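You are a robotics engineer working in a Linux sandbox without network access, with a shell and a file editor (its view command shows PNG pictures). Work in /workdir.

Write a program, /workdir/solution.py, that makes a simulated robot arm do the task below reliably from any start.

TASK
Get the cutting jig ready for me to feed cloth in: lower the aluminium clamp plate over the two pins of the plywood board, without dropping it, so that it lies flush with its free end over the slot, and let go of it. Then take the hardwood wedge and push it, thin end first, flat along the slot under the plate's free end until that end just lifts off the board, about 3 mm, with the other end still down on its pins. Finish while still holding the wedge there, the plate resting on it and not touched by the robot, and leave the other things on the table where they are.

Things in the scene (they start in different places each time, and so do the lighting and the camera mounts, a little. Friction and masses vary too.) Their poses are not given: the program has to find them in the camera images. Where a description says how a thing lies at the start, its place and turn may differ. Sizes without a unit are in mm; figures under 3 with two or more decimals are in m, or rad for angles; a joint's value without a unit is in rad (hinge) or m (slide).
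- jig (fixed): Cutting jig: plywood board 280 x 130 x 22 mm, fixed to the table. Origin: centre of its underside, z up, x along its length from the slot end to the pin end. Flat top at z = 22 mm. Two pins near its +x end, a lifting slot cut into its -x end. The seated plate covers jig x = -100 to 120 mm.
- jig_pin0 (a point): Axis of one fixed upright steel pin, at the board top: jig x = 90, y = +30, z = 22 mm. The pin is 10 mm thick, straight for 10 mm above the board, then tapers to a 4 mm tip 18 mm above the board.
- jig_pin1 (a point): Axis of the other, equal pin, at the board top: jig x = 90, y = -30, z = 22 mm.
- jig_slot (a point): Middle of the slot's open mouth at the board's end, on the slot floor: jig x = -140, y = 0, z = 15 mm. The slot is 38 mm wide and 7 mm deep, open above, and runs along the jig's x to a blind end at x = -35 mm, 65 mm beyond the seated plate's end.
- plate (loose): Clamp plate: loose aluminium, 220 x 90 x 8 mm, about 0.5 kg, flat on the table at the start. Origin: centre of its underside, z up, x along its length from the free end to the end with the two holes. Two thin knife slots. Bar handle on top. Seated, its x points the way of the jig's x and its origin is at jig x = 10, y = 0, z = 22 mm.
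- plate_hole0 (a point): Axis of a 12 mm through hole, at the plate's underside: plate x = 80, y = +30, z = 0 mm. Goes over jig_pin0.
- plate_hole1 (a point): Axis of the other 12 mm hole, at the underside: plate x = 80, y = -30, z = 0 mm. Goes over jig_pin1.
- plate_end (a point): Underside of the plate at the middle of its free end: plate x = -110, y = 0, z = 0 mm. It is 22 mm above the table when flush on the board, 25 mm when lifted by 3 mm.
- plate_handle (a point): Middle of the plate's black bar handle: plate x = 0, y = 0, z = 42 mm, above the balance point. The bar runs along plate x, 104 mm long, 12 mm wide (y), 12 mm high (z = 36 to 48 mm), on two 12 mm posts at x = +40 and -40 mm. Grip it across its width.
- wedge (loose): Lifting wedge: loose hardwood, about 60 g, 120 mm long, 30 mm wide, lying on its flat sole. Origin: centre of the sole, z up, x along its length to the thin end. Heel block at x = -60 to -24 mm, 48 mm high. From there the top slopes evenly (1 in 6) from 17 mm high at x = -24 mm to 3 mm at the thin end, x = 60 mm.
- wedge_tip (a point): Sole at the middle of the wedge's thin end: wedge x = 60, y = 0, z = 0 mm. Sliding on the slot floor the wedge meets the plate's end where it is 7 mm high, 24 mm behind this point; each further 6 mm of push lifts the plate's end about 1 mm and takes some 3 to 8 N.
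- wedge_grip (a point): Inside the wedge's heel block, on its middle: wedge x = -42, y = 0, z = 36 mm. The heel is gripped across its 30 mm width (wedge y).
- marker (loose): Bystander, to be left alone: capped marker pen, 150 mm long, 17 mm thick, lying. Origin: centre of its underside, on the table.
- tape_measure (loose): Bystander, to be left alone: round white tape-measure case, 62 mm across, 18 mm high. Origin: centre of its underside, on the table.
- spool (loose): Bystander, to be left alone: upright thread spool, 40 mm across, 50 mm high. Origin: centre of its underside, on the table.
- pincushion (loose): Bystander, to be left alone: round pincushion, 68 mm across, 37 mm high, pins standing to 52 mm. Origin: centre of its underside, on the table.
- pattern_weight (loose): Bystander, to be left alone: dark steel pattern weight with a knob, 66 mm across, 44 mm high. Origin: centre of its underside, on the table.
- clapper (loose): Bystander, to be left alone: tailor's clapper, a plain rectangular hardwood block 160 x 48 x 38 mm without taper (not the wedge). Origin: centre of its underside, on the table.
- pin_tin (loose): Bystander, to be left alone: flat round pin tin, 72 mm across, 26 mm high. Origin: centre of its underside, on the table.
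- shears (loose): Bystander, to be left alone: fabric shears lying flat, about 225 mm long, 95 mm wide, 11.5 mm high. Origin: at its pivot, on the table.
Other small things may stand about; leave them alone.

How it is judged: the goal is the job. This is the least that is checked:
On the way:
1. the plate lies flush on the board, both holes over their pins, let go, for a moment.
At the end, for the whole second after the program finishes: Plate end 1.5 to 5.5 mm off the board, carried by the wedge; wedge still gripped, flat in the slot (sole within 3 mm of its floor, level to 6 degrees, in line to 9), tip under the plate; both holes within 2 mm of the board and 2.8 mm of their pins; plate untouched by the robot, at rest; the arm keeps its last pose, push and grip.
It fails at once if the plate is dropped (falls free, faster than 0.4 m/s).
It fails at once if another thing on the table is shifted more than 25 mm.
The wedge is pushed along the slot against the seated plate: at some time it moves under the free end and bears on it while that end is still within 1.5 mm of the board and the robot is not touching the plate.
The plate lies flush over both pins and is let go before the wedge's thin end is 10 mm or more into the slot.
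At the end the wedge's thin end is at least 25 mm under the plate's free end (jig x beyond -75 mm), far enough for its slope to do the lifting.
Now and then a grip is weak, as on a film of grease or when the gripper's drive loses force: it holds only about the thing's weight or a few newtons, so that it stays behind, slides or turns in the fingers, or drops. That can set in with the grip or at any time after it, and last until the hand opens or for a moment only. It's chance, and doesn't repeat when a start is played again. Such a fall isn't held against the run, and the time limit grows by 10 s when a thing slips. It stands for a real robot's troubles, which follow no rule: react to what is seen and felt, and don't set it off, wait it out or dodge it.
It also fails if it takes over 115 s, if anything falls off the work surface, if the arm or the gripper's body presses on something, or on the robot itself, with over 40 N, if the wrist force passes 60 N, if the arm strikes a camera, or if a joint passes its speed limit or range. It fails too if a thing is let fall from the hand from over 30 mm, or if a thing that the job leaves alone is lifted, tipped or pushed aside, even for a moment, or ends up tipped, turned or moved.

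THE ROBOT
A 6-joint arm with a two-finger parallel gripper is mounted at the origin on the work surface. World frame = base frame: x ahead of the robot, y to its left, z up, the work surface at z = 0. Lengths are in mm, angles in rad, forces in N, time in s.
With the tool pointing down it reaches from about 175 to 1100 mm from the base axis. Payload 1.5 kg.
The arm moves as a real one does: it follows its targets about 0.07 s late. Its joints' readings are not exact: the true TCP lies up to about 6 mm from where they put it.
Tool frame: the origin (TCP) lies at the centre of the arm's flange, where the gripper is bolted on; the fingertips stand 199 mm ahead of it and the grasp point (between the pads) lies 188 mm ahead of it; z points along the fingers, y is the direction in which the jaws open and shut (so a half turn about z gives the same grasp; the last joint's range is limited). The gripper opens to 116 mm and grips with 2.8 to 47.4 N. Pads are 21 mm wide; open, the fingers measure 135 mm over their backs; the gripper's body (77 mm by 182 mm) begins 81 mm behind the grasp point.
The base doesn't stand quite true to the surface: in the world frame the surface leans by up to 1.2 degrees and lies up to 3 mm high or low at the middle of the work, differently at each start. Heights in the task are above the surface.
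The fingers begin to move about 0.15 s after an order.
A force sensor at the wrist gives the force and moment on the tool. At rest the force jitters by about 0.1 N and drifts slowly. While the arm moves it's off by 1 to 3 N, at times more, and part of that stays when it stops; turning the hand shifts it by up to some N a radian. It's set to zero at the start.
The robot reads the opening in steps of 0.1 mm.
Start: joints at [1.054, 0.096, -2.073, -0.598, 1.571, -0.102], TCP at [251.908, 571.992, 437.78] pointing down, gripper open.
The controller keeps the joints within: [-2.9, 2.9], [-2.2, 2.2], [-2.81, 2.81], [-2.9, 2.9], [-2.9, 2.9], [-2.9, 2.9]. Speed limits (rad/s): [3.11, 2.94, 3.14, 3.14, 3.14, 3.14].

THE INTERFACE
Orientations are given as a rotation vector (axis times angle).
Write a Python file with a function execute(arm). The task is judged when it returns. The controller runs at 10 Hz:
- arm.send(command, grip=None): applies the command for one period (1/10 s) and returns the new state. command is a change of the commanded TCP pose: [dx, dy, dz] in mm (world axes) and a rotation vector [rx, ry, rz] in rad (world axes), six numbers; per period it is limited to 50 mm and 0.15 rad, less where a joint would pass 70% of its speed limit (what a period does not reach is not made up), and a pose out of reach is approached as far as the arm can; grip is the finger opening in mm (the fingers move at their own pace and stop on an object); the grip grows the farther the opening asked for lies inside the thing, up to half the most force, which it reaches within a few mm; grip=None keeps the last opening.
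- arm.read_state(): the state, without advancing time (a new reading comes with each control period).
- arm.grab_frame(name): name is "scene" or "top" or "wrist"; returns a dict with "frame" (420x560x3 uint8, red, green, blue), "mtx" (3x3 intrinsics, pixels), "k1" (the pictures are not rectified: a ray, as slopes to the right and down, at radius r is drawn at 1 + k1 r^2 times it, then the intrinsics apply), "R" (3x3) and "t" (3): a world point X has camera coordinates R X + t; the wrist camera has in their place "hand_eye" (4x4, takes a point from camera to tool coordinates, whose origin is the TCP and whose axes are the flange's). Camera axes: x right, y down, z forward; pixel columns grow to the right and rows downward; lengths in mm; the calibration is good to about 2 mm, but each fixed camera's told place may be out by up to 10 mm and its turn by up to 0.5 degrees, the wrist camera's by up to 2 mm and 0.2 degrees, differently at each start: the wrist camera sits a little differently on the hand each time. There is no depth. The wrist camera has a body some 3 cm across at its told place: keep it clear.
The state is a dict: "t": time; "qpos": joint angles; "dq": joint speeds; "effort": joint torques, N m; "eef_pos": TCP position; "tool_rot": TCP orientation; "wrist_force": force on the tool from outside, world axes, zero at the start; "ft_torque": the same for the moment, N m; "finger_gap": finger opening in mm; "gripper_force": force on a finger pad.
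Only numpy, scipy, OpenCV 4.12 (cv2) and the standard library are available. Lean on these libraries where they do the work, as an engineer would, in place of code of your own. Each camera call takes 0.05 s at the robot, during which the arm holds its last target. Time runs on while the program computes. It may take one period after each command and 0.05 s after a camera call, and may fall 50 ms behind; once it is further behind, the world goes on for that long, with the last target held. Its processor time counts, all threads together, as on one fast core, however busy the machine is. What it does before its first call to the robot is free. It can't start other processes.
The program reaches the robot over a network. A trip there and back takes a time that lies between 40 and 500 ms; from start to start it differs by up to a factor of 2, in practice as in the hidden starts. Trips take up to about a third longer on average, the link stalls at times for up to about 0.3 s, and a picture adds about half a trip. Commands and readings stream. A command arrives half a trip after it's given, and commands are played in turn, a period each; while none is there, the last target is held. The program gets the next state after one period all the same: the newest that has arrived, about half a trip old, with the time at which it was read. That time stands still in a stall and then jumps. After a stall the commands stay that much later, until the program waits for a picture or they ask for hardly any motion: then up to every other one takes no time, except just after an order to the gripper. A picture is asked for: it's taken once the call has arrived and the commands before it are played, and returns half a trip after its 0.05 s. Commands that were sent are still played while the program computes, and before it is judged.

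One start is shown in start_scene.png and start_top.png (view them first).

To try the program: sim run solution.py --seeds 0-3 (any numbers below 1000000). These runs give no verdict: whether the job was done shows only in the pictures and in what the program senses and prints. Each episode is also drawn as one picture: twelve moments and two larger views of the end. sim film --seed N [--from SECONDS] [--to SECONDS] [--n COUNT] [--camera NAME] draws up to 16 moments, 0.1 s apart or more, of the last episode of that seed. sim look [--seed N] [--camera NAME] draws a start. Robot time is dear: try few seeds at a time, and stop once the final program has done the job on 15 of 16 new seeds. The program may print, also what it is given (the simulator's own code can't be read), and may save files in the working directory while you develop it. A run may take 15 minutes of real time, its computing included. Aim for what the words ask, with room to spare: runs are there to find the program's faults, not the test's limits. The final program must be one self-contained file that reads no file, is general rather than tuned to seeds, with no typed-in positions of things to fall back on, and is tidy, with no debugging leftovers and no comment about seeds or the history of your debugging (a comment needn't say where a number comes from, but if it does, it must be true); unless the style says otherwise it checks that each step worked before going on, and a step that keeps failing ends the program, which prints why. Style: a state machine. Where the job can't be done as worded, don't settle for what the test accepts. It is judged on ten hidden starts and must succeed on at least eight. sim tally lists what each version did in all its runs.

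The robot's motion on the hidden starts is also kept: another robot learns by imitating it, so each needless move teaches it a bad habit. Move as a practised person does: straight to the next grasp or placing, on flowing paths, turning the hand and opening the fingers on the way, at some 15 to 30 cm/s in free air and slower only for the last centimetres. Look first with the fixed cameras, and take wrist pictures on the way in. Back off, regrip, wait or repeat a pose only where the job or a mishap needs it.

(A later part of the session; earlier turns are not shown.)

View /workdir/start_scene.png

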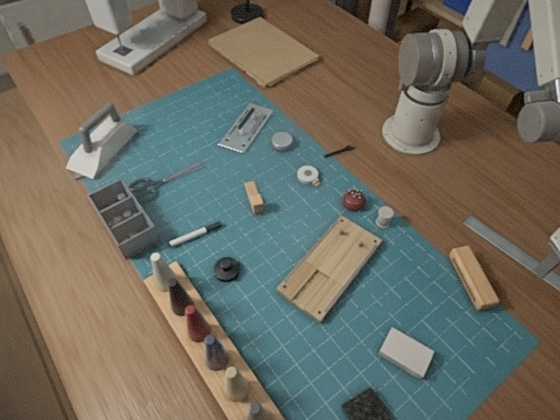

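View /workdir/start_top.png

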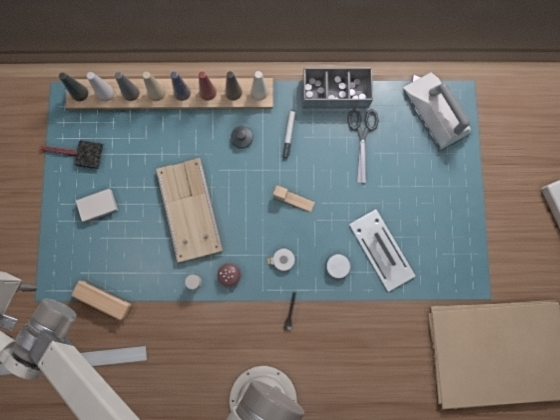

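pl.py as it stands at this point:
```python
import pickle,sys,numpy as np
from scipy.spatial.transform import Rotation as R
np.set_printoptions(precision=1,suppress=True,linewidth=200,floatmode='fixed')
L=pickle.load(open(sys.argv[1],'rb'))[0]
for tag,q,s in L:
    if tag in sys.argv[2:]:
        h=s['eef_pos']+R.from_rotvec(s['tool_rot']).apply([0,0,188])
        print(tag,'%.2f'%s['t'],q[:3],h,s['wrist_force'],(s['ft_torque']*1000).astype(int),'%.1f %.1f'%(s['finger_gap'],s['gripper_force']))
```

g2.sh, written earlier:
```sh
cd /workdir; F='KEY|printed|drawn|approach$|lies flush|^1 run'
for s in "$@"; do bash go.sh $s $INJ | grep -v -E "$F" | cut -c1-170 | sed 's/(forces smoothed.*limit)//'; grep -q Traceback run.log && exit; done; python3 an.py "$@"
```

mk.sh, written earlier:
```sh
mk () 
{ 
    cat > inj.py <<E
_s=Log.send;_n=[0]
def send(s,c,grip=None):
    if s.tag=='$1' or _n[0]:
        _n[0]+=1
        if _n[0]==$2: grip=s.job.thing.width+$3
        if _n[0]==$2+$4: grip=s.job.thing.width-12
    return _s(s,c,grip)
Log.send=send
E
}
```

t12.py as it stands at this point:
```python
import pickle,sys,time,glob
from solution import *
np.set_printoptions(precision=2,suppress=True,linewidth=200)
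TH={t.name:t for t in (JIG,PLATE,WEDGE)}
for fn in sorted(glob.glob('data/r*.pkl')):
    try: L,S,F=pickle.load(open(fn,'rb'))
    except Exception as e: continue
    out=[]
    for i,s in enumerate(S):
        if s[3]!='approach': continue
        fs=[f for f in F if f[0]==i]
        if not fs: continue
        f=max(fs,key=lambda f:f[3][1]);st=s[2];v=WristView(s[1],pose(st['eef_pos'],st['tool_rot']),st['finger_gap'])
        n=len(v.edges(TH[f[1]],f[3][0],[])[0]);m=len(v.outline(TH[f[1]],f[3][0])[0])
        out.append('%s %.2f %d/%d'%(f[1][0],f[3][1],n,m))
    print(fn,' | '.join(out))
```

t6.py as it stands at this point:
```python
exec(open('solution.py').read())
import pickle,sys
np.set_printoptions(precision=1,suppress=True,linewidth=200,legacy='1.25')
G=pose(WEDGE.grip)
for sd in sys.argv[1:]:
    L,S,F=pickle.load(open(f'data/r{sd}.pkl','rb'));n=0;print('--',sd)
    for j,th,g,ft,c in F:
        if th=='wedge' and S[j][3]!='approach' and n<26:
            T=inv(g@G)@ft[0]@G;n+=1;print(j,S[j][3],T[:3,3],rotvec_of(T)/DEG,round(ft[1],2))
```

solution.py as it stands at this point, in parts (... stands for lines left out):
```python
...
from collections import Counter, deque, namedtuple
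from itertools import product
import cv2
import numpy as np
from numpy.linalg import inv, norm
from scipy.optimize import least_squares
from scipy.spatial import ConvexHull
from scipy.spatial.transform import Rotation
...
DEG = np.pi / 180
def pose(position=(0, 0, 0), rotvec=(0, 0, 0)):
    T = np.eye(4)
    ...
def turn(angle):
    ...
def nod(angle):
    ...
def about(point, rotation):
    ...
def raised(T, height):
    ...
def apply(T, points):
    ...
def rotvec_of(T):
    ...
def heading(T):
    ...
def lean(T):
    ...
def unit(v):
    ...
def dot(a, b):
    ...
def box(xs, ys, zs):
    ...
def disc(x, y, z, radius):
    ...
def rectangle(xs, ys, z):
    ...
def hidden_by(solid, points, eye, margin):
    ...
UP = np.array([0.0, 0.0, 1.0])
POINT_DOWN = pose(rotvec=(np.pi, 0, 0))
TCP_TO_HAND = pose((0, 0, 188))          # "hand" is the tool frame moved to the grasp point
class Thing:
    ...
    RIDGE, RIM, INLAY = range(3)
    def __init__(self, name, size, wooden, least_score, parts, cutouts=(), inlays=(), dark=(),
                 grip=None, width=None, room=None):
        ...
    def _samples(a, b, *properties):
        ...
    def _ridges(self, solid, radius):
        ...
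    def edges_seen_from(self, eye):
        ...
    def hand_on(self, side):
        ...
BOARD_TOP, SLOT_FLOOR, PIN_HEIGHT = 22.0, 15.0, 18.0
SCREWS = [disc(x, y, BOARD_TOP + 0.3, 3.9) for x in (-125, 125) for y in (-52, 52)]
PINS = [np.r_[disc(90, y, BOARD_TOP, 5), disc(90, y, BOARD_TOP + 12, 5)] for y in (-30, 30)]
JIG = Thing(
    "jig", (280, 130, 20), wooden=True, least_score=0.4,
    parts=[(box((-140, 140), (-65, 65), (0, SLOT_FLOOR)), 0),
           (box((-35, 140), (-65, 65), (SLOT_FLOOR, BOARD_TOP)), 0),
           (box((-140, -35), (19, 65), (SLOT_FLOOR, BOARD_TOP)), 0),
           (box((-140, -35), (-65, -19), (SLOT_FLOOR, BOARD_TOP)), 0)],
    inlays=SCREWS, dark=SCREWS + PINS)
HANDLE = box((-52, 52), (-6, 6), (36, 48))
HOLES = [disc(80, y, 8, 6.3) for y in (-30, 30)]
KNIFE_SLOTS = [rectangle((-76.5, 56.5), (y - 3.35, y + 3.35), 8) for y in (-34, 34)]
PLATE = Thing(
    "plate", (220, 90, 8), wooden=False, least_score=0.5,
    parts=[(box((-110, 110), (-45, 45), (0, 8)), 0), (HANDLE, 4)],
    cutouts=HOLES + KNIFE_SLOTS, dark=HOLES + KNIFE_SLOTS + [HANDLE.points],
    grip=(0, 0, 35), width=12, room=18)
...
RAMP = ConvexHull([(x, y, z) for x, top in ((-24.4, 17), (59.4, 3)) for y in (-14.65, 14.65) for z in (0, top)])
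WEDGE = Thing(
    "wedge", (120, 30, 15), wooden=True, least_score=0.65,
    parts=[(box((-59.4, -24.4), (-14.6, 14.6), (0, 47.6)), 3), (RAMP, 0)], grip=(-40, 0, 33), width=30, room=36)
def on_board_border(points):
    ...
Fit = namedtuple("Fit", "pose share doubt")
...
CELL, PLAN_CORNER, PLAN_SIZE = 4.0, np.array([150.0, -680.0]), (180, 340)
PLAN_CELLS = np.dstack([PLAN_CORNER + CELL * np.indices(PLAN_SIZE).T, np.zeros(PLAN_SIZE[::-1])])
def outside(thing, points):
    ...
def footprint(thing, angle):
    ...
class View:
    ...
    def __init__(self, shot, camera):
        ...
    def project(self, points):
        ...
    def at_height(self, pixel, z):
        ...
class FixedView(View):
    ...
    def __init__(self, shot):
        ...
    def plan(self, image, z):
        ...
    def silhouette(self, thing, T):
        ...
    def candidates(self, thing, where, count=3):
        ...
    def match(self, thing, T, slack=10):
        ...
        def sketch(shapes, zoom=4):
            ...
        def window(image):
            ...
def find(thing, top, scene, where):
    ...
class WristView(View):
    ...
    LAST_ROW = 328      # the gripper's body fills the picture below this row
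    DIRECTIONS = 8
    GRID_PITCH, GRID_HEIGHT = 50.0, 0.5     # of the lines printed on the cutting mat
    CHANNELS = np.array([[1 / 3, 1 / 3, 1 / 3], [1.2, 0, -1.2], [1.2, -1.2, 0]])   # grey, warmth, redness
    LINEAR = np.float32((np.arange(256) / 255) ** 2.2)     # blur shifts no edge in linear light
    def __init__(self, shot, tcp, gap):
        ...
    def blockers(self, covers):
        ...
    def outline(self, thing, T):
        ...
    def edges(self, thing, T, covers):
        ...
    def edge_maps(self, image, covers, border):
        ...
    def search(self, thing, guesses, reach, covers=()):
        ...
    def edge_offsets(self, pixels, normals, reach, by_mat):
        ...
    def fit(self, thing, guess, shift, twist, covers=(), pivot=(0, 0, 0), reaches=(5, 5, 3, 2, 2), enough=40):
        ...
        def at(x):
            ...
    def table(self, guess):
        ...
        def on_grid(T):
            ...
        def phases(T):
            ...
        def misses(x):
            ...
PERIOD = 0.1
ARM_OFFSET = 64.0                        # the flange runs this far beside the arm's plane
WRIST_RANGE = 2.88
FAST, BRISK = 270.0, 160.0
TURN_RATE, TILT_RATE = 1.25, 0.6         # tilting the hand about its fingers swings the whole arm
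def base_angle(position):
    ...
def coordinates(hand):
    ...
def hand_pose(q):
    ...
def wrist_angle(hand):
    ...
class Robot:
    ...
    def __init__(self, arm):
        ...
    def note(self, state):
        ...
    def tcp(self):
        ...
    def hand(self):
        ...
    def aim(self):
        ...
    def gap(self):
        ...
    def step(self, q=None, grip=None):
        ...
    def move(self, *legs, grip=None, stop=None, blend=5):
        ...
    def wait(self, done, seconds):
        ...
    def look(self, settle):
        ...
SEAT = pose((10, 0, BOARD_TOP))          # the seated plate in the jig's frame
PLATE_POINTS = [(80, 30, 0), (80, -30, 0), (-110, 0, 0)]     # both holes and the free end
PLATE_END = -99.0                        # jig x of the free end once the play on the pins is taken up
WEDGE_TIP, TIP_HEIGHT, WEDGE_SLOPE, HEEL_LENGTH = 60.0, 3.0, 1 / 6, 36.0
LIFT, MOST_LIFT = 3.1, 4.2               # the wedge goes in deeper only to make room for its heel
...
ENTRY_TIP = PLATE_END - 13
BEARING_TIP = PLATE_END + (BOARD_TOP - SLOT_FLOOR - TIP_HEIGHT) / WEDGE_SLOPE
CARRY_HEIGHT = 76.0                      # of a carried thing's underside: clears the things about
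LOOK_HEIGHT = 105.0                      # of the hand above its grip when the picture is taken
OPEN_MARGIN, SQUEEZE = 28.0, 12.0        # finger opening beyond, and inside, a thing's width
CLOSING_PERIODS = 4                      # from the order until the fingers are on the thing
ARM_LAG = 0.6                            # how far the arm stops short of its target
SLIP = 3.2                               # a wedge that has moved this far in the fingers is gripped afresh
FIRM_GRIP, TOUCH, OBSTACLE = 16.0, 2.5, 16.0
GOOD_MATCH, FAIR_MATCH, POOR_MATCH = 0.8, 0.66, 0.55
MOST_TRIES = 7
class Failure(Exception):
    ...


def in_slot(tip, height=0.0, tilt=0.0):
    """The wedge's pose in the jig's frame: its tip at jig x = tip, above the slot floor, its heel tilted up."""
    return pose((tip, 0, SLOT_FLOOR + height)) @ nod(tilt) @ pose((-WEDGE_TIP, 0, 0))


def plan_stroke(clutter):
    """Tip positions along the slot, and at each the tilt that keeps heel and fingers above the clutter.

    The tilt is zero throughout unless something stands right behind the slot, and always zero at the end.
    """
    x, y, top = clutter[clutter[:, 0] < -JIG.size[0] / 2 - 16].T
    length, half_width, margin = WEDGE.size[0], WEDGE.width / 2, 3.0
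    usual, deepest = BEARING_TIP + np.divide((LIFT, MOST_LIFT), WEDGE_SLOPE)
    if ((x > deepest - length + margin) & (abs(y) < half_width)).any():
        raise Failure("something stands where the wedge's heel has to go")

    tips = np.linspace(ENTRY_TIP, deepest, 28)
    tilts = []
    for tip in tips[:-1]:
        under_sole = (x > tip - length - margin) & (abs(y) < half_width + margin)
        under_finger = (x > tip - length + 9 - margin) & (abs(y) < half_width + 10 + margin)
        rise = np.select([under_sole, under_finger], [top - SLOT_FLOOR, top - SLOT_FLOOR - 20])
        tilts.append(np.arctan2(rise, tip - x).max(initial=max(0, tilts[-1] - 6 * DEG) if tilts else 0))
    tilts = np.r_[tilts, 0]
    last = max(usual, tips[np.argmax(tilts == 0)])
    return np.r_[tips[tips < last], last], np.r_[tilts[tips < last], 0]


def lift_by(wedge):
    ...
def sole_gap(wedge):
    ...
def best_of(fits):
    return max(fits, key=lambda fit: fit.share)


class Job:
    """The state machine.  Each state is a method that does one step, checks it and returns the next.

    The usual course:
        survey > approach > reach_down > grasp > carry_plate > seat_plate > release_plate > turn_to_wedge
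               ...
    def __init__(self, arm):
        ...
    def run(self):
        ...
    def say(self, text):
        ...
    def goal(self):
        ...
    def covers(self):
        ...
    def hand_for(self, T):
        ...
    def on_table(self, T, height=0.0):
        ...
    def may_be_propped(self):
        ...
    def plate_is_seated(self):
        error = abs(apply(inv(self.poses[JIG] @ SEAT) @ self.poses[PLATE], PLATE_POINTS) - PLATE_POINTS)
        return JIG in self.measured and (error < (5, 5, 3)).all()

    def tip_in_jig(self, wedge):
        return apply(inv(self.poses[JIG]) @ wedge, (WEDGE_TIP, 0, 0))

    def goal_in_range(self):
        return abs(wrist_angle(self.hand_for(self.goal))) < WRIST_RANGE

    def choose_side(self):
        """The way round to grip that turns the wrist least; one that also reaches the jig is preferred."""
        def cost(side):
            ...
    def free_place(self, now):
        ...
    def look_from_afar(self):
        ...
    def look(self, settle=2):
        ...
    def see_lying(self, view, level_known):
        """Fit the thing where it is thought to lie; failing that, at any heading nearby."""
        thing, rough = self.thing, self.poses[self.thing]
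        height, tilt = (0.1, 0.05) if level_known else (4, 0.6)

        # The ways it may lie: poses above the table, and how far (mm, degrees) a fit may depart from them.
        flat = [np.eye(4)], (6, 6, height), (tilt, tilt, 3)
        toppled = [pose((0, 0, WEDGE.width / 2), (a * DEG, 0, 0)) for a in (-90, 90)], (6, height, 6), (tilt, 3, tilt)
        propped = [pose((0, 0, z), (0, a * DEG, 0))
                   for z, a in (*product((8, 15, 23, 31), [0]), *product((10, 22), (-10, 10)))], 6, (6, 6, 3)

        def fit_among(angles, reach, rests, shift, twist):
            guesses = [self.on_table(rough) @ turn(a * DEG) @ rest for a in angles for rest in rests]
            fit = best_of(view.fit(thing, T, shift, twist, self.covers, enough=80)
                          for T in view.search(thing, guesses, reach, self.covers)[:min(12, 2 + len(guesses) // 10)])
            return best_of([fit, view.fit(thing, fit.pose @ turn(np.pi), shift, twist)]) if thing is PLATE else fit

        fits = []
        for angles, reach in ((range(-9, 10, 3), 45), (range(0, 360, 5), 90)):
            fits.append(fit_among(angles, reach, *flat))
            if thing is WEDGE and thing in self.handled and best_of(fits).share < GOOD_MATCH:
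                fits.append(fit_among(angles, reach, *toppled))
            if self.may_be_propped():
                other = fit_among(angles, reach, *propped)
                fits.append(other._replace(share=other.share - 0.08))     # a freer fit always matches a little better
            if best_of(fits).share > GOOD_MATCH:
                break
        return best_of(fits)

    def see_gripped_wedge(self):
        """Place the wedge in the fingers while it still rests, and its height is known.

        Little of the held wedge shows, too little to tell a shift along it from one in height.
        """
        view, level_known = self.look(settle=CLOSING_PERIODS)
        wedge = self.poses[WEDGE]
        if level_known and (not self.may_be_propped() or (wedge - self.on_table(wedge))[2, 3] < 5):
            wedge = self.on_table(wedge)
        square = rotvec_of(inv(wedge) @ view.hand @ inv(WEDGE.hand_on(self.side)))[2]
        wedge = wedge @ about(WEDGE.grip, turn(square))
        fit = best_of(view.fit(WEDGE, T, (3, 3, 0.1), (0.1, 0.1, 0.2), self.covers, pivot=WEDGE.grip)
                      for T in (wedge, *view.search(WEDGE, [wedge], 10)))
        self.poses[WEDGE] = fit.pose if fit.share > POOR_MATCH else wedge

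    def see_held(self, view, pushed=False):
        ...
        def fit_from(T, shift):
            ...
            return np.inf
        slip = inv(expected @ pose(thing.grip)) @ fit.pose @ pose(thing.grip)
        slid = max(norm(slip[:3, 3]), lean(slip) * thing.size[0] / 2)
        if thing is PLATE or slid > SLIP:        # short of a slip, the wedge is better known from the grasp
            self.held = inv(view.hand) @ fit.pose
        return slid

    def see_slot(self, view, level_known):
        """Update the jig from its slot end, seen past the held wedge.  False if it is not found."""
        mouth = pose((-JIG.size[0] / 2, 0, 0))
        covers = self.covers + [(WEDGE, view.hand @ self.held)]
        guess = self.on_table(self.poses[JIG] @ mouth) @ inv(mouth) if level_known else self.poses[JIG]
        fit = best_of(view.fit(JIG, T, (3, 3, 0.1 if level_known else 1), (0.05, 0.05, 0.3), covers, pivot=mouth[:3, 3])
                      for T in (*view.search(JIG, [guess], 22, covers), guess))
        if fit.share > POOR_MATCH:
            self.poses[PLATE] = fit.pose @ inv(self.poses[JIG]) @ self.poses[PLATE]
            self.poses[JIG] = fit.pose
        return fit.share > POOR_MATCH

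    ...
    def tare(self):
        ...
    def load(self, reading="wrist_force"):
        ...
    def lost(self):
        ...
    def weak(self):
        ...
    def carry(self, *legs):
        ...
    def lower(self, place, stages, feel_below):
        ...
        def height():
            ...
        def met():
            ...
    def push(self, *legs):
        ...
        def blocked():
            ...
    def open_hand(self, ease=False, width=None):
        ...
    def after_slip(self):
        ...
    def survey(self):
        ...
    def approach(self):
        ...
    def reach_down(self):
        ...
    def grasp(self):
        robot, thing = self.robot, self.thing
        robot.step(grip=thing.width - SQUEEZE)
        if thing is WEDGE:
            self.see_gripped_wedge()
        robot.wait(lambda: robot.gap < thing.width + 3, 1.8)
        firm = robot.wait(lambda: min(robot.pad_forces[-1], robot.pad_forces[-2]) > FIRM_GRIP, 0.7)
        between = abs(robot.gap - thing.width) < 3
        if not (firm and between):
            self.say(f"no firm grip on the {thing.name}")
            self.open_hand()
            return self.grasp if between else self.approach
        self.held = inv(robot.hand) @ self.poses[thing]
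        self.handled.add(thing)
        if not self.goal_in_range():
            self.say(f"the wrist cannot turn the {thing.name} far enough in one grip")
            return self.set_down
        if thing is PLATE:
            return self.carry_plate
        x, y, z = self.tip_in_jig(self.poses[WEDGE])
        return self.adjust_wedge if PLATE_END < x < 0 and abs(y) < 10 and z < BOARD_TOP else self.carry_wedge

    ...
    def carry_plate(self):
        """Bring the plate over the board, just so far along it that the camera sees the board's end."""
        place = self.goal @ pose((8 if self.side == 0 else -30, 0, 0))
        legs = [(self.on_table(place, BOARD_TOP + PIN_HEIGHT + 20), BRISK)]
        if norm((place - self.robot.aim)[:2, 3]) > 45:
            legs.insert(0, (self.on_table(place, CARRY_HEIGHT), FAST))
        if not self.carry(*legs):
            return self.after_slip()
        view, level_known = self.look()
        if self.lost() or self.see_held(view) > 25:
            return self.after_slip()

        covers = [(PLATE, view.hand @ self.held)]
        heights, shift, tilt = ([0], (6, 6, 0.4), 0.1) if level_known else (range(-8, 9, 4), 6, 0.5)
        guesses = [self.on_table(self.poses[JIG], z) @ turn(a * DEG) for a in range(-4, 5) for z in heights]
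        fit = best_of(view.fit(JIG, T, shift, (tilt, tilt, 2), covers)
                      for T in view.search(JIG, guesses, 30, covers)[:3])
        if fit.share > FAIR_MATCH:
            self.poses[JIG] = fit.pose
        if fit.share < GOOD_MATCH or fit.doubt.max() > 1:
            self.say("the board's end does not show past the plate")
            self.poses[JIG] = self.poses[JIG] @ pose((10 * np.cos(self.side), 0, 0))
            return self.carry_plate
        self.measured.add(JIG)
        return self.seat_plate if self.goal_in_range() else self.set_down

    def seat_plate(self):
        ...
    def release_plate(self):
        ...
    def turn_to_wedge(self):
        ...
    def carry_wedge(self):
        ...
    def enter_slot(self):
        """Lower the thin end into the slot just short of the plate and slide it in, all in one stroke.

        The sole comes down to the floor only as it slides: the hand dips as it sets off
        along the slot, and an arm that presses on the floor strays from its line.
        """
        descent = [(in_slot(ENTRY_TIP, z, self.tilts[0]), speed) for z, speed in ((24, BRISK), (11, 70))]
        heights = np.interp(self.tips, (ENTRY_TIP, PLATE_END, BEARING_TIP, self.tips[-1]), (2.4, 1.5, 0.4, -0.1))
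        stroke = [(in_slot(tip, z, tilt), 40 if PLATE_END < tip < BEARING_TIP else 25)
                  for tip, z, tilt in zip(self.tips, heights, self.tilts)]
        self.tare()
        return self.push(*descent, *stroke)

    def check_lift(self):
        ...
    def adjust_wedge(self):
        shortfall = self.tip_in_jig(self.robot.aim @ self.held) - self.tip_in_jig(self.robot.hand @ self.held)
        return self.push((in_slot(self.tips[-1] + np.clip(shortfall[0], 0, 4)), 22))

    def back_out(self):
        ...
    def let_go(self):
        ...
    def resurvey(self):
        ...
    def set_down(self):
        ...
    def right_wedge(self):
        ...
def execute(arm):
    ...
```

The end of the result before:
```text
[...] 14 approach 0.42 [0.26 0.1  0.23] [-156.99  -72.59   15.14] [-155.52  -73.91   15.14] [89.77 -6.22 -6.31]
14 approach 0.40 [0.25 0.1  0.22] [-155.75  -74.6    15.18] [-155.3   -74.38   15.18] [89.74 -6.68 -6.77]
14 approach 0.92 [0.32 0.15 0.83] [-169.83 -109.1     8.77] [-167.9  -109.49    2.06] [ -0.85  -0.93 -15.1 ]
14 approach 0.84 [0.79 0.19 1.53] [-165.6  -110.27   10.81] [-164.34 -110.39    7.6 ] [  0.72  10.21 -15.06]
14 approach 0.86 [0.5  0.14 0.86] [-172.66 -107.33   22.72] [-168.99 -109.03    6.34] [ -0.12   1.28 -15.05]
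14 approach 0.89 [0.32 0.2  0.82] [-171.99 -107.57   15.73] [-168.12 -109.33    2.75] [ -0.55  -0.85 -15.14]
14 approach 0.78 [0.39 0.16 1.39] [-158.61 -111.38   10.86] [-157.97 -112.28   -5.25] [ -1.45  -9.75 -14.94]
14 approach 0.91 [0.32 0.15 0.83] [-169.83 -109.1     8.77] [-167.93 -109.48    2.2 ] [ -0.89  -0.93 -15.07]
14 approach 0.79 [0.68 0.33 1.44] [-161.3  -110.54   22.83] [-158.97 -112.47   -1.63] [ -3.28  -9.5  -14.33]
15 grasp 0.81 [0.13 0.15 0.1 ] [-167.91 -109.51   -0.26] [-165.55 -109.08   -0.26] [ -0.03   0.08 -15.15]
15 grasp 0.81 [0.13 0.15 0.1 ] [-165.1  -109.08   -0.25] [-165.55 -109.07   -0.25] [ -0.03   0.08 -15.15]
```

```bash
cd /workdir && md5sum solution.py; python3 - <<'E'
import pickle,glob,os
from solution import *
np.set_printoptions(precision=2,suppress=True,linewidth=200)
rows=[]
for fn in sorted(glob.glob('data/r*.pkl'),key=os.path.getmtime)[-34:]:
    L,S,F=pickle.load(open(fn,'rb'))
    ii=[k for k,s in enumerate(S) if s[3]=='carry_plate' and any(f[0]==k and f[1]=='jig' for f in F)]
    b=lambda n,i:max([f for f in F if f[0]==i and f[1]==n],key=lambda f:f[3][1])[3]
    jig=b('jig',ii[-1])[0]
    for i in ii:
        st=S[i][2];v=WristView(S[i][1],pose(st['eef_pos'],st['tool_rot']),st['finger_gap']);pl=b('plate',i)[0]
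        side=(inv(v.hand)@pl)[0,0]>0;off=(inv(jig@SEAT)@pl)[:3,3]
        rows.append((side,off[0],fn[6:-4],i,off,'%.2f'%b('jig',i)[1],b('jig',i)[2]))
        if fn[6:-4] in('228','34'):
            for o in range(-50,31,5):
                J=jig@pose((off[0]-o,0,0));p=v.edges(JIG,J,[(PLATE,pl)])[0]
                print(fn,side,o,'end',(abs(p[:,0])>139.5).sum(),'screw',(p[:,2]>22.1).sum())
for r in sorted(rows,key=lambda r:r[:2]):print(r[0],*r[2:])
E
```

```text
cff49998d25605e331e6b1c4a2f076c9  solution.py
data/r34.pkl True -50 end 0 screw 0
data/r34.pkl True -45 end 0 screw 0
data/r34.pkl True -40 end 0 screw 0
data/r34.pkl True -35 end 0 screw 0
data/r34.pkl True -30 end 0 screw 0
data/r34.pkl True -25 end 0 screw 0
data/r34.pkl True -20 end 0 screw 8
data/r34.pkl True -15 end 0 screw 16
data/r34.pkl True -10 end 0 screw 22
data/r34.pkl True -5 end 0 screw 14
data/r34.pkl True 0 end 86 screw 10
data/r34.pkl True 5 end 86 screw 10
data/r34.pkl True 10 end 10 screw 10
data/r34.pkl True 15 end 10 screw 10
data/r34.pkl True 20 end 10 screw 10
data/r34.pkl True 25 end 10 screw 10
data/r34.pkl True 30 end 10 screw 9
data/r228.pkl False -50 end 10 screw 2
data/r228.pkl False -45 end 10 screw 2
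data/r228.pkl False -40 end 10 screw 2
data/r228.pkl False -35 end 10 screw 1
data/r228.pkl False -30 end 10 screw 0
data/r228.pkl False -25 end 86 screw 0
data/r228.pkl False -20 end 86 screw 0
data/r228.pkl False -15 end 0 screw 8
data/r228.pkl False -10 end 0 screw 18
data/r228.pkl False -5 end 0 screw 16
data/r228.pkl False 0 end 0 screw 6
data/r228.pkl False 5 end 0 screw 0
data/r228.pkl False 10 end 0 screw 0
data/r228.pkl False 15 end 0 screw 0
data/r228.pkl False 20 end 0 screw 0
data/r228.pkl False 25 end 0 screw 0
data/r228.pkl False 30 end 0 screw 0
False 229 5 [-43.96  -0.47  39.1 ] 0.99 [0.19 0.1  0.23]
False 228 3 [-36.73   1.11  35.44] 0.98 [0.18 0.09 0.22]
False 10 3 [-34.17   8.03  36.33] 0.98 [0.17 0.1  0.23]
False 21 5 [-34.16   0.84  36.41] 1.00 [0.17 0.09 0.22]
False 33 4 [-32.75   2.46  37.98] 0.96 [0.18 0.1  0.23]
False 229 3 [-32.25   0.86  33.48] 0.84 [2.17 0.12 0.23]
False 9 3 [-32.06   3.34  33.96] 0.85 [0.17 0.11 0.24]
False 15 3 [-31.49   6.38  35.04] 1.00 [0.16 0.09 0.22]
False 31 3 [-31.39   4.95  33.92] 0.97 [0.16 0.09 0.22]
False 32 3 [-31.16   5.68  35.3 ] 0.81 [0.17 0.1  0.23]
False 22 3 [-31.16   3.67  35.51] 1.00 [0.18 0.09 0.22]
False 12 3 [-30.17   3.18  36.49] 1.00 [0.18 0.09 0.22]
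False 18 3 [-29.94   5.45  34.81] 1.00 [0.17 0.09 0.22]
False 11 3 [-29.82  -0.02  35.79] 0.94 [0.18 0.1  0.22]
False 3 3 [-29.75   2.87  35.91] 1.00 [0.18 0.09 0.22]
False 16 3 [-29.41   0.19  34.85] 1.00 [0.18 0.09 0.22]
False 181 3 [-29.26  -0.88  36.48] 1.00 [0.16 0.09 0.22]
False 23 3 [-28.07   3.19  34.73] 0.97 [0.11 0.09 0.22]
False 19 4 [-27.82   4.17  32.09] 0.97 [0.08 0.08 0.22]
False 14 3 [-27.72   5.74  36.63] 0.95 [0.1  0.09 0.22]
False 184 3 [-27.45   1.8   33.87] 1.00 [0.08 0.08 0.21]
False 20 3 [-26.41  -1.69  34.84] 0.99 [0.08 0.08 0.22]
False 13 3 [-26.26   4.39  34.21] 0.91 [0.08 0.09 0.22]
False 229 4 [-25.53  -1.05  40.43] 0.73 [0.1  0.09 0.22]
False 206 3 [-25.37   2.81  36.42] 0.96 [0.08 0.08 0.22]
False 2200 3 [-24.59   2.41  33.7 ] 0.98 [0.08 0.08 0.22]
False 220 4 [-24.42   1.4   33.08] 0.97 [0.08 0.09 0.22]
False 30 3 [-23.06   5.23  36.34] 0.98 [0.08 0.08 0.22]
True 17 3 [ 2.28  4.9  35.29] 0.99 [0.11 0.13 0.37]
True 232 3 [ 4.63  3.24 42.89] 1.00 [0.11 0.14 0.38]
True 8 3 [ 4.98  0.23 34.58] 1.00 [0.08 0.08 0.21]
True 7 3 [ 7.6   4.37 34.19] 0.91 [0.1  0.13 0.31]
True 204 3 [ 8.37  4.87 34.21] 0.99 [0.1  0.12 0.32]
True 34 3 [12.89  3.15 34.92] 0.94 [0.19 0.1  0.27]
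True 6 3 [13.87  3.48 34.4 ] 0.98 [0.17 0.1  0.22]
True 129 3 [15.27 -1.19 36.51] 1.00 [0.18 0.1  0.22]
```

```bash
cd /workdir && cat > t14.py <<'E'
import pickle,glob,os,time
from solution import *
np.set_printoptions(precision=1,suppress=True,linewidth=200)
rng=np.random.default_rng(0);tot=Counter()
for fn in sorted(glob.glob('data/r*.pkl'),key=os.path.getmtime)[-34:]:
    L,S,F=pickle.load(open(fn,'rb'))
    ii=[k for k,s in enumerate(S) if s[3]=='carry_plate' and any(f[0]==k and f[1]=='jig' for f in F)]
    b=lambda n,i:max([f for f in F if f[0]==i and f[1]==n],key=lambda f:f[3][1])[3]
    jig=b('jig',ii[-1])[0]
    for i in ii:
        st=S[i][2];v=WristView(S[i][1],pose(st['eef_pos'],st['tool_rot']),st['finger_gap']);cov=[(PLATE,b('plate',i)[0])]
        tb=v.table(jig);known=tb is not None
        if not known: tb=jig;print(fn,i,'no level')
        def on(T,z):
            l=inv(tb)@T;return tb@pose((*l[:2,3],z))@turn(heading(l))
        for k in range(25 if fn[6:-4] in('228','229') else 4):
            rough=jig@pose((*rng.normal(0,3.5,2),0))@turn(rng.normal(0,1.2)*DEG)
            heights, shift, tilt = ([0], (6, 6, 0.4), 0.1) if known else (range(-8, 9, 4), 6, 0.5)
            G=v.search(JIG,[on(rough,z)@turn(a*DEG) for a in range(-4,5) for z in heights],30,cov)
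            x=(inv(G[0])@rough)[0,3]
            A=[v.fit(JIG,T,shift,(tilt,tilt,2),cov) for T in G[:3]]
            B=A[:2]+[v.fit(JIG,G[0]@pose((x+d,0,0)),shift,(tilt,tilt,2),cov) for d in(-6,0,6)]
            for n,f in (('A',best_of(A)),('B',max(B,key=lambda f:f.share-0.1*(f.doubt.max()>1)))):
                e=apply(inv(jig)@f.pose,(90,0,22))-(90,0,22);ok=f.share>=.8 and f.doubt.max()<=1
                r='retry' if not ok else 'good' if norm(e)<2.5 else 'FALSE';tot[n,r]+=1
                if r!='good':tot[n,r,fn[6:-4],i,str(e.round()+0),round(f.share,2),round(f.doubt.max(),1)]+=1
for k in sorted(tot,key=str):print(*k,tot[k])
E
python3 t14.py
```

```text
A FALSE 9
A FALSE 21 5 [18.  0.  0.] 0.88 0.5 1
A FALSE 228 3 [30.  0.  0.] 0.91 0.2 1
A FALSE 229 3 [29. -1.  1.] 0.86 0.3 2
A FALSE 229 5 [30.  0.  0.] 0.89 0.3 3
A FALSE 229 5 [30.  0.  0.] 0.9 0.3 1
A FALSE 31 3 [17.  0.  0.] 0.85 0.5 1
A good 158
A retry 61
A retry 11 3 [17.  0.  0.] 0.82 2.2 1
A retry 12 3 [13.  0.  0.] 0.9 6.0 1
A retry 15 3 [14.  0.  0.] 0.86 1.6 1
A retry 20 3 [-4.  0.  0.] 0.79 0.2 1
A retry 22 3 [12.  0.  0.] 0.9 6.0 1
A retry 22 3 [19.  0.  0.] 0.88 6.0 1
A retry 2200 3 [-3.  0.  0.] 0.75 0.2 1
A retry 228 3 [13.  0.  0.] 0.86 2.3 1
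A retry 228 3 [13.  0.  0.] 0.87 2.2 1
A retry 228 3 [16.  0.  0.] 0.86 2.3 3
A retry 228 3 [16.  0.  0.] 0.87 6.0 2
A retry 228 3 [17.  0.  0.] 0.86 2.2 1
A retry 228 3 [17.  0.  0.] 0.86 6.0 1
A retry 229 3 [12. -1.  1.] 0.83 2.2 1
A retry 229 3 [15. -1.  1.] 0.83 2.2 1
A retry 229 3 [15. -1.  1.] 0.84 2.2 6
A retry 229 3 [17. -1.  1.] 0.82 6.0 3
A retry 229 3 [18. -1.  1.] 0.82 6.0 1
A retry 229 3 [18. -1.  1.] 0.83 6.0 1
A retry 229 3 [19. -1.  1.] 0.81 6.0 1
A retry 229 3 [19. -1.  1.] 0.82 6.0 1
A retry 229 3 [19. -1.  1.] 0.83 6.0 1
A retry 229 3 [22. -1.  1.] 0.82 6.0 1
A retry 229 3 [22. -1.  1.] 0.83 6.0 1
A retry 229 3 [22. -1.  1.] 0.84 2.2 2
A retry 229 3 [23. -1.  1.] 0.83 6.0 1
A retry 229 3 [26. -1.  1.] 0.83 6.0 1
A retry 229 5 [13.  0.  0.] 0.87 1.6 1
A retry 229 5 [15.  0.  0.] 0.86 2.2 1
A retry 229 5 [15.  0.  0.] 0.86 2.3 1
A retry 229 5 [16.  0.  0.] 0.86 2.2 7
A retry 229 5 [16.  0.  0.] 0.87 2.2 4
A retry 229 5 [20.  0.  0.] 0.84 6.0 1
A retry 229 5 [22.  0.  0.] 0.85 6.0 1
A retry 229 5 [24.  0.  0.] 0.85 6.0 1
A retry 3 3 [16.  0.  0.] 0.9 6.0 1
A retry 30 3 [-3.  0.  0.] 0.68 0.2 1
A retry 32 3 [12.  1.  1.] 0.62 0.8 1
A retry 32 3 [22.  1.  1.] 0.6 0.6 1
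A retry 34 3 [-30.   0.   0.] 0.77 0.4 1
A retry 9 3 [28.  0.  0.] 0.7 2.2 1
B good 223
B retry 5
B retry 22 3 [5. 0. 0.] 0.9 6.0 1
B retry 30 3 [10.  0.  0.] 0.87 6.0 1
B retry 32 3 [0. 0. 0.] 0.8 0.2 2
B retry 34 3 [-7.  0.  0.] 0.79 0.4 1
```

```bash
cd /workdir && python3 - <<'E'
p=open('p3.py').read()
def rep(a,b):
    global p
    assert p.count(a)==1,a
    p=p.replace(a,b)
rep("(8 if self.side == 0 else -30, 0, 0)","(6 if self.side == 0 else -27, 0, 0)")
a=p.index("\n        covers = [(PLATE, view.hand @ self.held)]");b=p.index("        self.measured.add(JIG)")
p=p[:a]+'''        if not self.see_board(view, level_known):
            self.say("the board's end does not show past the plate")
            self.poses[JIG] = self.poses[JIG] @ pose((7 * np.cos(self.side), 0, 0))
            return self.carry_plate
'''+p[b:]
rep('''    def see_slot(self''','''    def see_board(self, view, level_known):
        """Update the jig from what shows of it around the held plate.  False if that leaves it in doubt."""
        rough, covers = self.poses[JIG], [(PLATE, view.hand @ self.held)]
        heights, shift, tilt = ([0], (6, 6, 0.4), 0.1) if level_known else (range(-8, 9, 4), 6, 0.5)
        guesses = [self.on_table(rough, z) @ turn(a * DEG) for a in range(-4, 5) for z in heights]
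        found = view.search(JIG, guesses, 30, covers)[0]
        # The long sides settle all but the place along the board, which is tried in steps.
        along = [0, *((inv(found) @ rough)[0, 3] + np.arange(-8, 9, 4))]
        fit = max((view.fit(JIG, found @ pose((x, 0, 0)), shift, (tilt, tilt, 2), covers) for x in along),
                  key=lambda f: f.share - 0.1 * (f.doubt.max() > 1))
        if fit.share > FAIR_MATCH:
            self.poses[JIG] = fit.pose
        return fit.share > GOOD_MATCH and fit.doubt.max() < 1

    def see_slot(self''')
rep('''def plan_stroke(''','''def left_in_slot(tip):
    """How a wedge lies when let go under the plate: tipped back over the slot's mouth until it meets the plate."""
    mouth = -JIG.size[0] / 2
    play = max(0, BEARING_TIP - tip) * WEDGE_SLOPE
    return about((mouth, 0, SLOT_FLOOR), nod(-play / (PLATE_END - mouth))) @ in_slot(tip)


def plan_stroke(''')
rep('''    def goal_in_range(self):''','''    def under_plate(self, wedge):
        x, y, z = self.tip_in_jig(wedge)
        return PLATE_END < x < 0 and abs(y) < 10 and z < BOARD_TOP + 6

    def goal_in_range(self):''')
rep('''        x, y, z = self.tip_in_jig(self.poses[WEDGE])
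        return self.adjust_wedge if PLATE_END < x < 0 and abs(y) < 10 and z < BOARD_TOP else self.carry_wedge
''','''        return self.adjust_wedge if self.under_plate(self.poses[WEDGE]) else self.carry_wedge
''')
rep('''        height, tilt = (0.1, 0.05) if level_known else (4, 0.6)
''','''        height, tilt = (0.1, 0.05) if level_known else (4, 0.6)
        if thing is WEDGE and self.may_be_propped():
            guesses = [self.on_table(self.poses[JIG]) @ left_in_slot(tip) for tip in self.tips[self.tips > PLATE_END]]
            fit = best_of(view.fit(WEDGE, T, (1.5, 3, 0.4), (0.1, 0.3, 3), self.covers, enough=70)
                          for T in guesses[::-2])
            if fit.share > GOOD_MATCH:
                return fit
''')
rep('''        view, level_known = self.look(settle=CLOSING_PERIODS)
        wedge = self.poses[WEDGE]
        if level_known and (not self.may_be_propped() or (wedge - self.on_table(wedge))[2, 3] < 5):
            wedge = self.on_table(wedge)
''','''        wedge = self.poses[WEDGE]
        rest = inv(self.on_table(wedge)) @ wedge
        view, level_known = self.look(settle=CLOSING_PERIODS)
        if level_known:
            wedge = self.on_table(wedge) @ (rest if self.may_be_propped() and rest[2, 3] > 5 else np.eye(4))
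''')
rep('''        heights = np.interp(self.tips, (ENTRY_TIP, PLATE_END, BEARING_TIP, self.tips[-1]), (2.4, 1.5, 0.4, -0.1))
        stroke = [(in_slot(tip, z, tilt), 40 if PLATE_END < tip < BEARING_TIP else 25)
                  for tip, z, tilt in zip(self.tips, heights, self.tilts)]
''','''        stroke = [(in_slot(tip, self.glide_height(tip), tilt), 40 if PLATE_END < tip < BEARING_TIP else 25)
                  for tip, tilt in zip(self.tips, self.tilts)]
''')
rep('''    def under_plate(self''','''    def glide_height(self, tip):
        """How far above the slot's floor the wedge is led at a point of its stroke."""
        return np.interp(tip, (ENTRY_TIP, PLATE_END, BEARING_TIP, self.tips[-1]), (2.4, 1.5, 0.4, -0.1))

    def under_plate(self''')
rep('''        shortfall = self.tip_in_jig(self.robot.aim @ self.held) - self.tip_in_jig(self.robot.hand @ self.held)
        return self.push((in_slot(self.tips[-1] + np.clip(shortfall[0], 0, 4)), 22))
''','''        """Square the wedge up where it is and finish the stroke, allowing for how far the arm falls short."""
        aimed, tip = (self.tip_in_jig(hand @ self.held)[0] for hand in (self.robot.aim, self.robot.hand))
        return self.push((in_slot(aimed, self.glide_height(aimed)), 22),
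                         (in_slot(self.tips[-1] + np.clip(aimed - tip, 0, 4)), 25))
''')
open('p3.py','w').write(p)
E
cat p1.py p2.py p3.py > solution.py; awk 'length>120{print FNR}' solution.py
cat > t15.py <<'E'
import pickle,time
from solution import *
np.set_printoptions(precision=2,suppress=True,linewidth=200)
for sd in (232,34,13,31,30,3,9):
    L,S,F=pickle.load(open(f'data/r{sd}.pkl','rb'))
    class A:
        def read_state(s): return S[0][2]
    j=Job(A());j.thing=WEDGE;j.handled.add(WEDGE);j.tips,j.tilts=plan_stroke(np.zeros((0,3)))
    for i in [i for i,s in enumerate(S) if s[3]=='approach' and any(f[0]==i and f[1]=='wedge' for f in F)][1:]:
        jig=max([f for f in F if f[1]=='jig' and f[0]<i],key=lambda f:(f[0],f[3][1]))[3][0];j.poses={JIG:jig,PLATE:jig@SEAT}
        st=S[i][2];v=WristView(S[i][1],pose(st['eef_pos'],st['tool_rot']),st['finger_gap']);t=v.table(jig);j.table=jig if t is None else t
        t0=time.time();fs=[v.fit(WEDGE,j.on_table(jig)@left_in_slot(x),(1.5,3,.4),(.1,.3,3),j.covers,enough=70) for x in j.tips[j.tips>PLATE_END][::-2]]
        f=best_of(fs);print(sd,i,t is not None,np.array([f.share for f in fs]),j.tip_in_jig(f.pose),rotvec_of(inv(jig)@f.pose)/DEG,len(v.edges(WEDGE,f.pose,j.covers)[0]),'%.2f'%(time.time()-t0))
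E
python3 t15.py
```

```text
232 9 True [0.68 0.68 0.67 0.47 0.49 0.49 0.55 0.55 0.96 0.96] [-95.96  -1.01  18.29] [ 0.11 -3.95 -3.36] 82 0.06
232 14 True [0.44 0.44 0.35 0.26 0.34 0.38 0.31 0.31 0.16 0.19] [-59.     6.4   15.47] [-0.06  0.02  4.34] 77 0.06
34 9 True [0.74 0.76 0.63 0.8  0.76 0.89 0.89 0.96 0.8  0.79] [-90.55   1.45  17.2 ] [ 0.01 -2.71  0.66] 81 0.06
13 8 True [0. 0. 0. 0. 0. 0. 0. 0. 0. 0.] [-56.49  -0.04  15.38] [ 0.16 -0.33 -0.  ] 0 0.01
13 13 True [0.69 0.69 0.91 0.73 0.6  0.52 0.54 0.46 0.57 0.57] [-63.37  -1.92  16.55] [0.06 0.13 0.14] 81 0.05
31 7 True [0. 0. 0. 0. 0. 0. 0. 0. 0. 0.] [-56.48  -0.07  11.12] [ 0.36 -0.41 -0.  ] 0 0.01
31 8 True [0. 0. 0. 0. 0. 0. 0. 0. 0. 0.] [-56.47  -0.07  11.55] [ 0.34 -0.36 -0.  ] 0 0.01
30 7 True [0. 0. 0. 0. 0. 0. 0. 0. 0. 0.] [-56.42  -0.08  14.06] [ 0.33 -0.08 -0.  ] 0 0.01
30 8 True [0. 0. 0. 0. 0. 0. 0. 0. 0. 0.] [-56.44  -0.06  13.98] [ 0.26 -0.16 -0.  ] 0 0.01
3 6 True [0.1  0.07 0.06 0.09 0.07 0.09 0.11 0.1  0.13 0.14] [-96.04   2.3   19.11] [ 0.25 -4.9   0.58] 25 0.05
9 7 True [0. 0. 0. 0. 0. 0. 0. 0. 0. 0.] [-56.4   -0.04  13.62] [0.16 0.   0.  ] 0 0.01
```

```bash
cd /workdir && source mk.sh; export INJ=inj.py; mk enter_slot 20 1.5 13; bash g2.sh 232; mk enter_slot 22 1.5 8; bash g2.sh 229
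```

```text
seed 232: ran (50.18 s, 1.61 s of it while the program computed)
  peaks : {'wrist_N': 11.99, 'joint_speed': 0.34}
     19.6 s: something stands behind the slot: the wedge has to start heel up and level out past it
    34.5 check_lift side 3 [47.04  0.45  0.76  0.01  0.07 -0.04] [0.38 0.77 0.43]
    35.3 let_go
     35.3 s: the wedge has slipped
    39.9 adjust_wedge
    42.1 check_lift side 3 [47.05 -0.33  1.92 -0.03  0.25 -0.  ] [ 2.54 -0.38  1.2 ]
    42.8 let_go
     42.8 s: the wedge has slipped
    47.5 adjust_wedge
    47.9 check_lift side 3 [52.55 -0.14  0.05  0.04 -0.03 -0.26] [0.58 0.31 0.32]
     48.7 s: done: the wedge holds the plate's end about 2.9 mm off the board
    END [-2.93  0.05 -0.24 -0.05  0.36  0.07] [ 4.92  0.77 11.01]
232 {'release_plate': 11} q6max 2.84 [('enter_slot', 33.6, 0.0, 31.3), ('enter_slot', 33.7, 0.0, 31.5), ('enter_slot', 33.8, 0.1, 31.5), ('enter_slot', 34.0, 0.1, 31.5), ('enter_slot', 34.0, 0.1, 31.5), ('enter_slot', 34.1, 0.1, 31.5)]  onset 30-35 mm before end shares p0.95 p0.97 p0.85 p0.91 j0.99 p0.90 w0.88 w0.74 w0.81 j0.90 j0.98 w0.99 w0.80 j0.93 w0.90 w0.86 w0.67 j0.98 w0.74
seed 229: ran (33.94 s, 0.89 s of it while the program computed)
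  peaks : {'wrist_N': 11.17, 'joint_speed': 0.3}
    26.1 check_lift side 3 [50.19 -0.21  0.86 -0.    0.09 -0.  ] [-0.03 -0.14  0.86]
    26.7 let_go
     26.7 s: the wedge has slipped
    30.9 adjust_wedge
    31.9 check_lift side 3 [48.84  1.19 -0.43 -0.12  0.24 -0.14] [ 4.62 -0.13  9.98]
     32.5 s: done: the wedge holds the plate's end about 2.9 mm off the board
    END [-2.39  1.1  -0.45 -0.15  0.28 -0.13] [ 4.36 -0.46 10.25]
229 {'check_lift': 11, 'adjust_wedge': 11} q6max 1.86 [('enter_slot', 25.8, 0.0, 31.3), ('enter_slot', 25.9, 0.0, 31.5), ('enter_slot', 26.0, 0.0, 31.5), ('enter_slot', 26.1, 0.0, 31.5), ('check_lift', 26.2, 0.0, 31.5), ('check_lift', 26.3, 0.0, 31.5)]  onset 9-12 mm before end shares p0.99 p0.97 j0.98 p0.99 w0.90 w0.78 w0.78 j0.98 j0.98 w0.99 w0.99 w0.90 j0.98 w0.96
```

```bash
cd /workdir && python3 - <<'E'
import pickle
from solution import *
np.set_printoptions(precision=2,suppress=True,linewidth=200)
L,S,F=pickle.load(open('data/r232.pkl','rb'))
print([(i,s[3],round(s[2]['t'],1),round(s[2]['qpos'][5],2)) for i,s in enumerate(S)])
for i,n,g,f,c in F:
    if n=='wedge' and S[i][3]=='check_lift':
        d=inv(g)@f[0];print(i,S[i][3],'%.2f'%f[1],d[:3,3],rotvec_of(d)/DEG)
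E
python3 pl.py data/r232.pkl adjust_wedge | head -24
```

```text
[(0, 'survey', 0.4, np.float64(-0.1)), (1, 'survey', 0.9, np.float64(-0.1)), (2, 'approach', 6.3, np.float64(-0.13)), (3, 'approach', 7.6, np.float64(-0.11)), (4, 'approach', 8.9, np.float64(-0.1)), (5, 'carry_plate', 15.6, np.float64(-2.82)), (6, 'release_plate', 19.6, np.float64(-2.84)), (7, 'approach', 25.3, np.float64(1.71)), (8, 'grasp', 27.5, np.float64(1.75)), (9, 'carry_wedge', 31.1, np.float64(0.23)), (10, 'check_lift', 35.3, np.float64(0.23)), (11, 'approach', 37.6, np.float64(0.23)), (12, 'grasp', 39.7, np.float64(0.27)), (13, 'check_lift', 42.8, np.float64(0.23)), (14, 'approach', 45.2, np.float64(0.24)), (15, 'grasp', 47.3, np.float64(0.24)), (16, 'check_lift', 48.7, np.float64(0.23))]
13 check_lift 0.38 [0.01 0.07 0.01] [-0.01  0.   -0.03]
13 check_lift 0.69 [-2.11  0.03  0.77] [-0.   -1.07 -0.05]
13 check_lift 0.86 [-0.41 -0.08 -0.83] [0.07 0.42 0.12]
13 check_lift 0.86 [-0.11 -0.13 -0.69] [0.07 0.36 0.12]
13 check_lift 0.89 [-0.58  0.23 -0.73] [0.06 1.14 0.03]
13 check_lift 0.90 [-0.12  0.19  0.63] [ 0.05 -1.36  0.01]
16 check_lift 0.74 [ 0.22 -0.04  0.07] [-0.    0.03  0.  ]
adjust_wedge 39.99 [727.5 121.9  43.3] [728.2 121.6  44.3] [ 1.7 -0.1  0.1] [ -97 -197   31] 30.0 23.5
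adjust_wedge 40.08 [727.5 122.2  43.7] [728.2 121.7  44.3] [ 1.8 -0.1  0.3] [ -99 -202   19] 30.0 23.5
adjust_wedge 40.17 [727.2 123.3  44.9] [728.2 121.7  44.3] [1.7 0.0 0.3] [ -94 -199   16] 30.0 23.5
adjust_wedge 40.27 [726.8 124.6  46.6] [728.2 121.6  44.3] [1.0 0.0 0.3] [-120  -55   44] 30.0 13.3
adjust_wedge 40.38 [726.4 126.0  48.2] [728.0 121.6  44.0] [0.8 0.2 0.6] [ -5 -72 -18] 30.0 4.2
adjust_wedge 40.46 [725.3 127.0  49.2] [727.7 121.4  43.5] [1.2 0.8 0.8] [ 149 -127  -73] 30.0 4.2
adjust_wedge 40.53 [723.3 127.6  49.5] [726.7 121.7  42.7] [ 1.7  0.6 -0.2] [  86 -120  -45] 30.0 4.2
adjust_wedge 40.69 [720.9 127.9  49.4] [725.3 124.7  45.6] [ 0.7  0.2 -0.3] [-25 -19   7] 30.0 4.2
adjust_wedge 40.78 [718.5 128.2  49.3] [724.6 126.5  48.0] [ 1.2  0.1 -1.3] [ -28 -153    9] 29.8 23.7
adjust_wedge 40.88 [716.0 128.5  49.2] [723.0 127.5  49.1] [ 1.8  0.1 -2.6] [ -41 -374    6] 29.8 23.7
adjust_wedge 40.98 [713.6 128.9  49.1] [720.9 127.9  49.5] [ 1.2  0.1 -2.7] [ -53 -371    2] 29.8 23.7
adjust_wedge 41.08 [711.1 129.2  49.0] [718.8 128.2  49.8] [ 1.0  0.3 -3.3] [ -50 -377    4] 29.8 23.7
adjust_wedge 41.19 [708.7 129.5  48.9] [716.3 128.5  49.9] [ 1.3  0.1 -2.6] [ -54 -360    1] 29.8 23.7
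adjust_wedge 41.27 [706.2 129.8  48.9] [714.2 128.8  49.9] [ 1.3  0.0 -2.7] [ -48 -362    5] 29.8 23.7
adjust_wedge 41.39 [703.8 130.1  48.8] [711.4 129.3  49.8] [ 1.3  0.3 -3.0] [ -53 -350   -2] 29.8 23.7
adjust_wedge 41.49 [701.4 130.4  48.7] [708.9 129.6  49.7] [ 0.8  0.3 -2.6] [ -42 -346    4] 29.8 23.7
adjust_wedge 41.59 [698.9 130.8  48.6] [706.5 129.9  49.6] [ 1.3  0.3 -2.9] [ -39 -345    0] 29.8 23.7
adjust_wedge 41.68 [696.5 131.1  48.5] [704.4 130.2  49.7] [ 1.5 -0.2 -2.2] [ -41 -382    7] 29.8 23.7
adjust_wedge 41.73 [694.0 131.4  48.4] [703.5 130.3  49.7] [ 1.8  0.0 -2.0] [ -37 -379    4] 29.8 23.7
adjust_wedge 41.88 [691.6 131.7  48.3] [700.0 130.9  50.0] [ 2.0  0.3 -0.6] [ -52 -459    7] 29.8 23.7
adjust_wedge 41.97 [689.1 132.0  48.2] [698.2 131.1  50.1] [2.5 0.1 0.3] [ -56 -521    9] 29.8 23.7
adjust_wedge 42.08 [687.3 132.3  48.1] [695.8 131.5  50.2] [3.2 0.1 1.4] [ -69 -621   10] 29.8 23.7
adjust_wedge 47.60 [691.5 131.1  47.8] [692.0 131.3  48.8] [ 1.2  0.7 -0.0] [  69 -158  -52] 29.8 23.7
adjust_wedge 47.69 [691.3 131.2  48.0] [692.0 131.3  48.8] [1.4 0.6 0.1] [  73 -143  -49] 29.8 23.7
```

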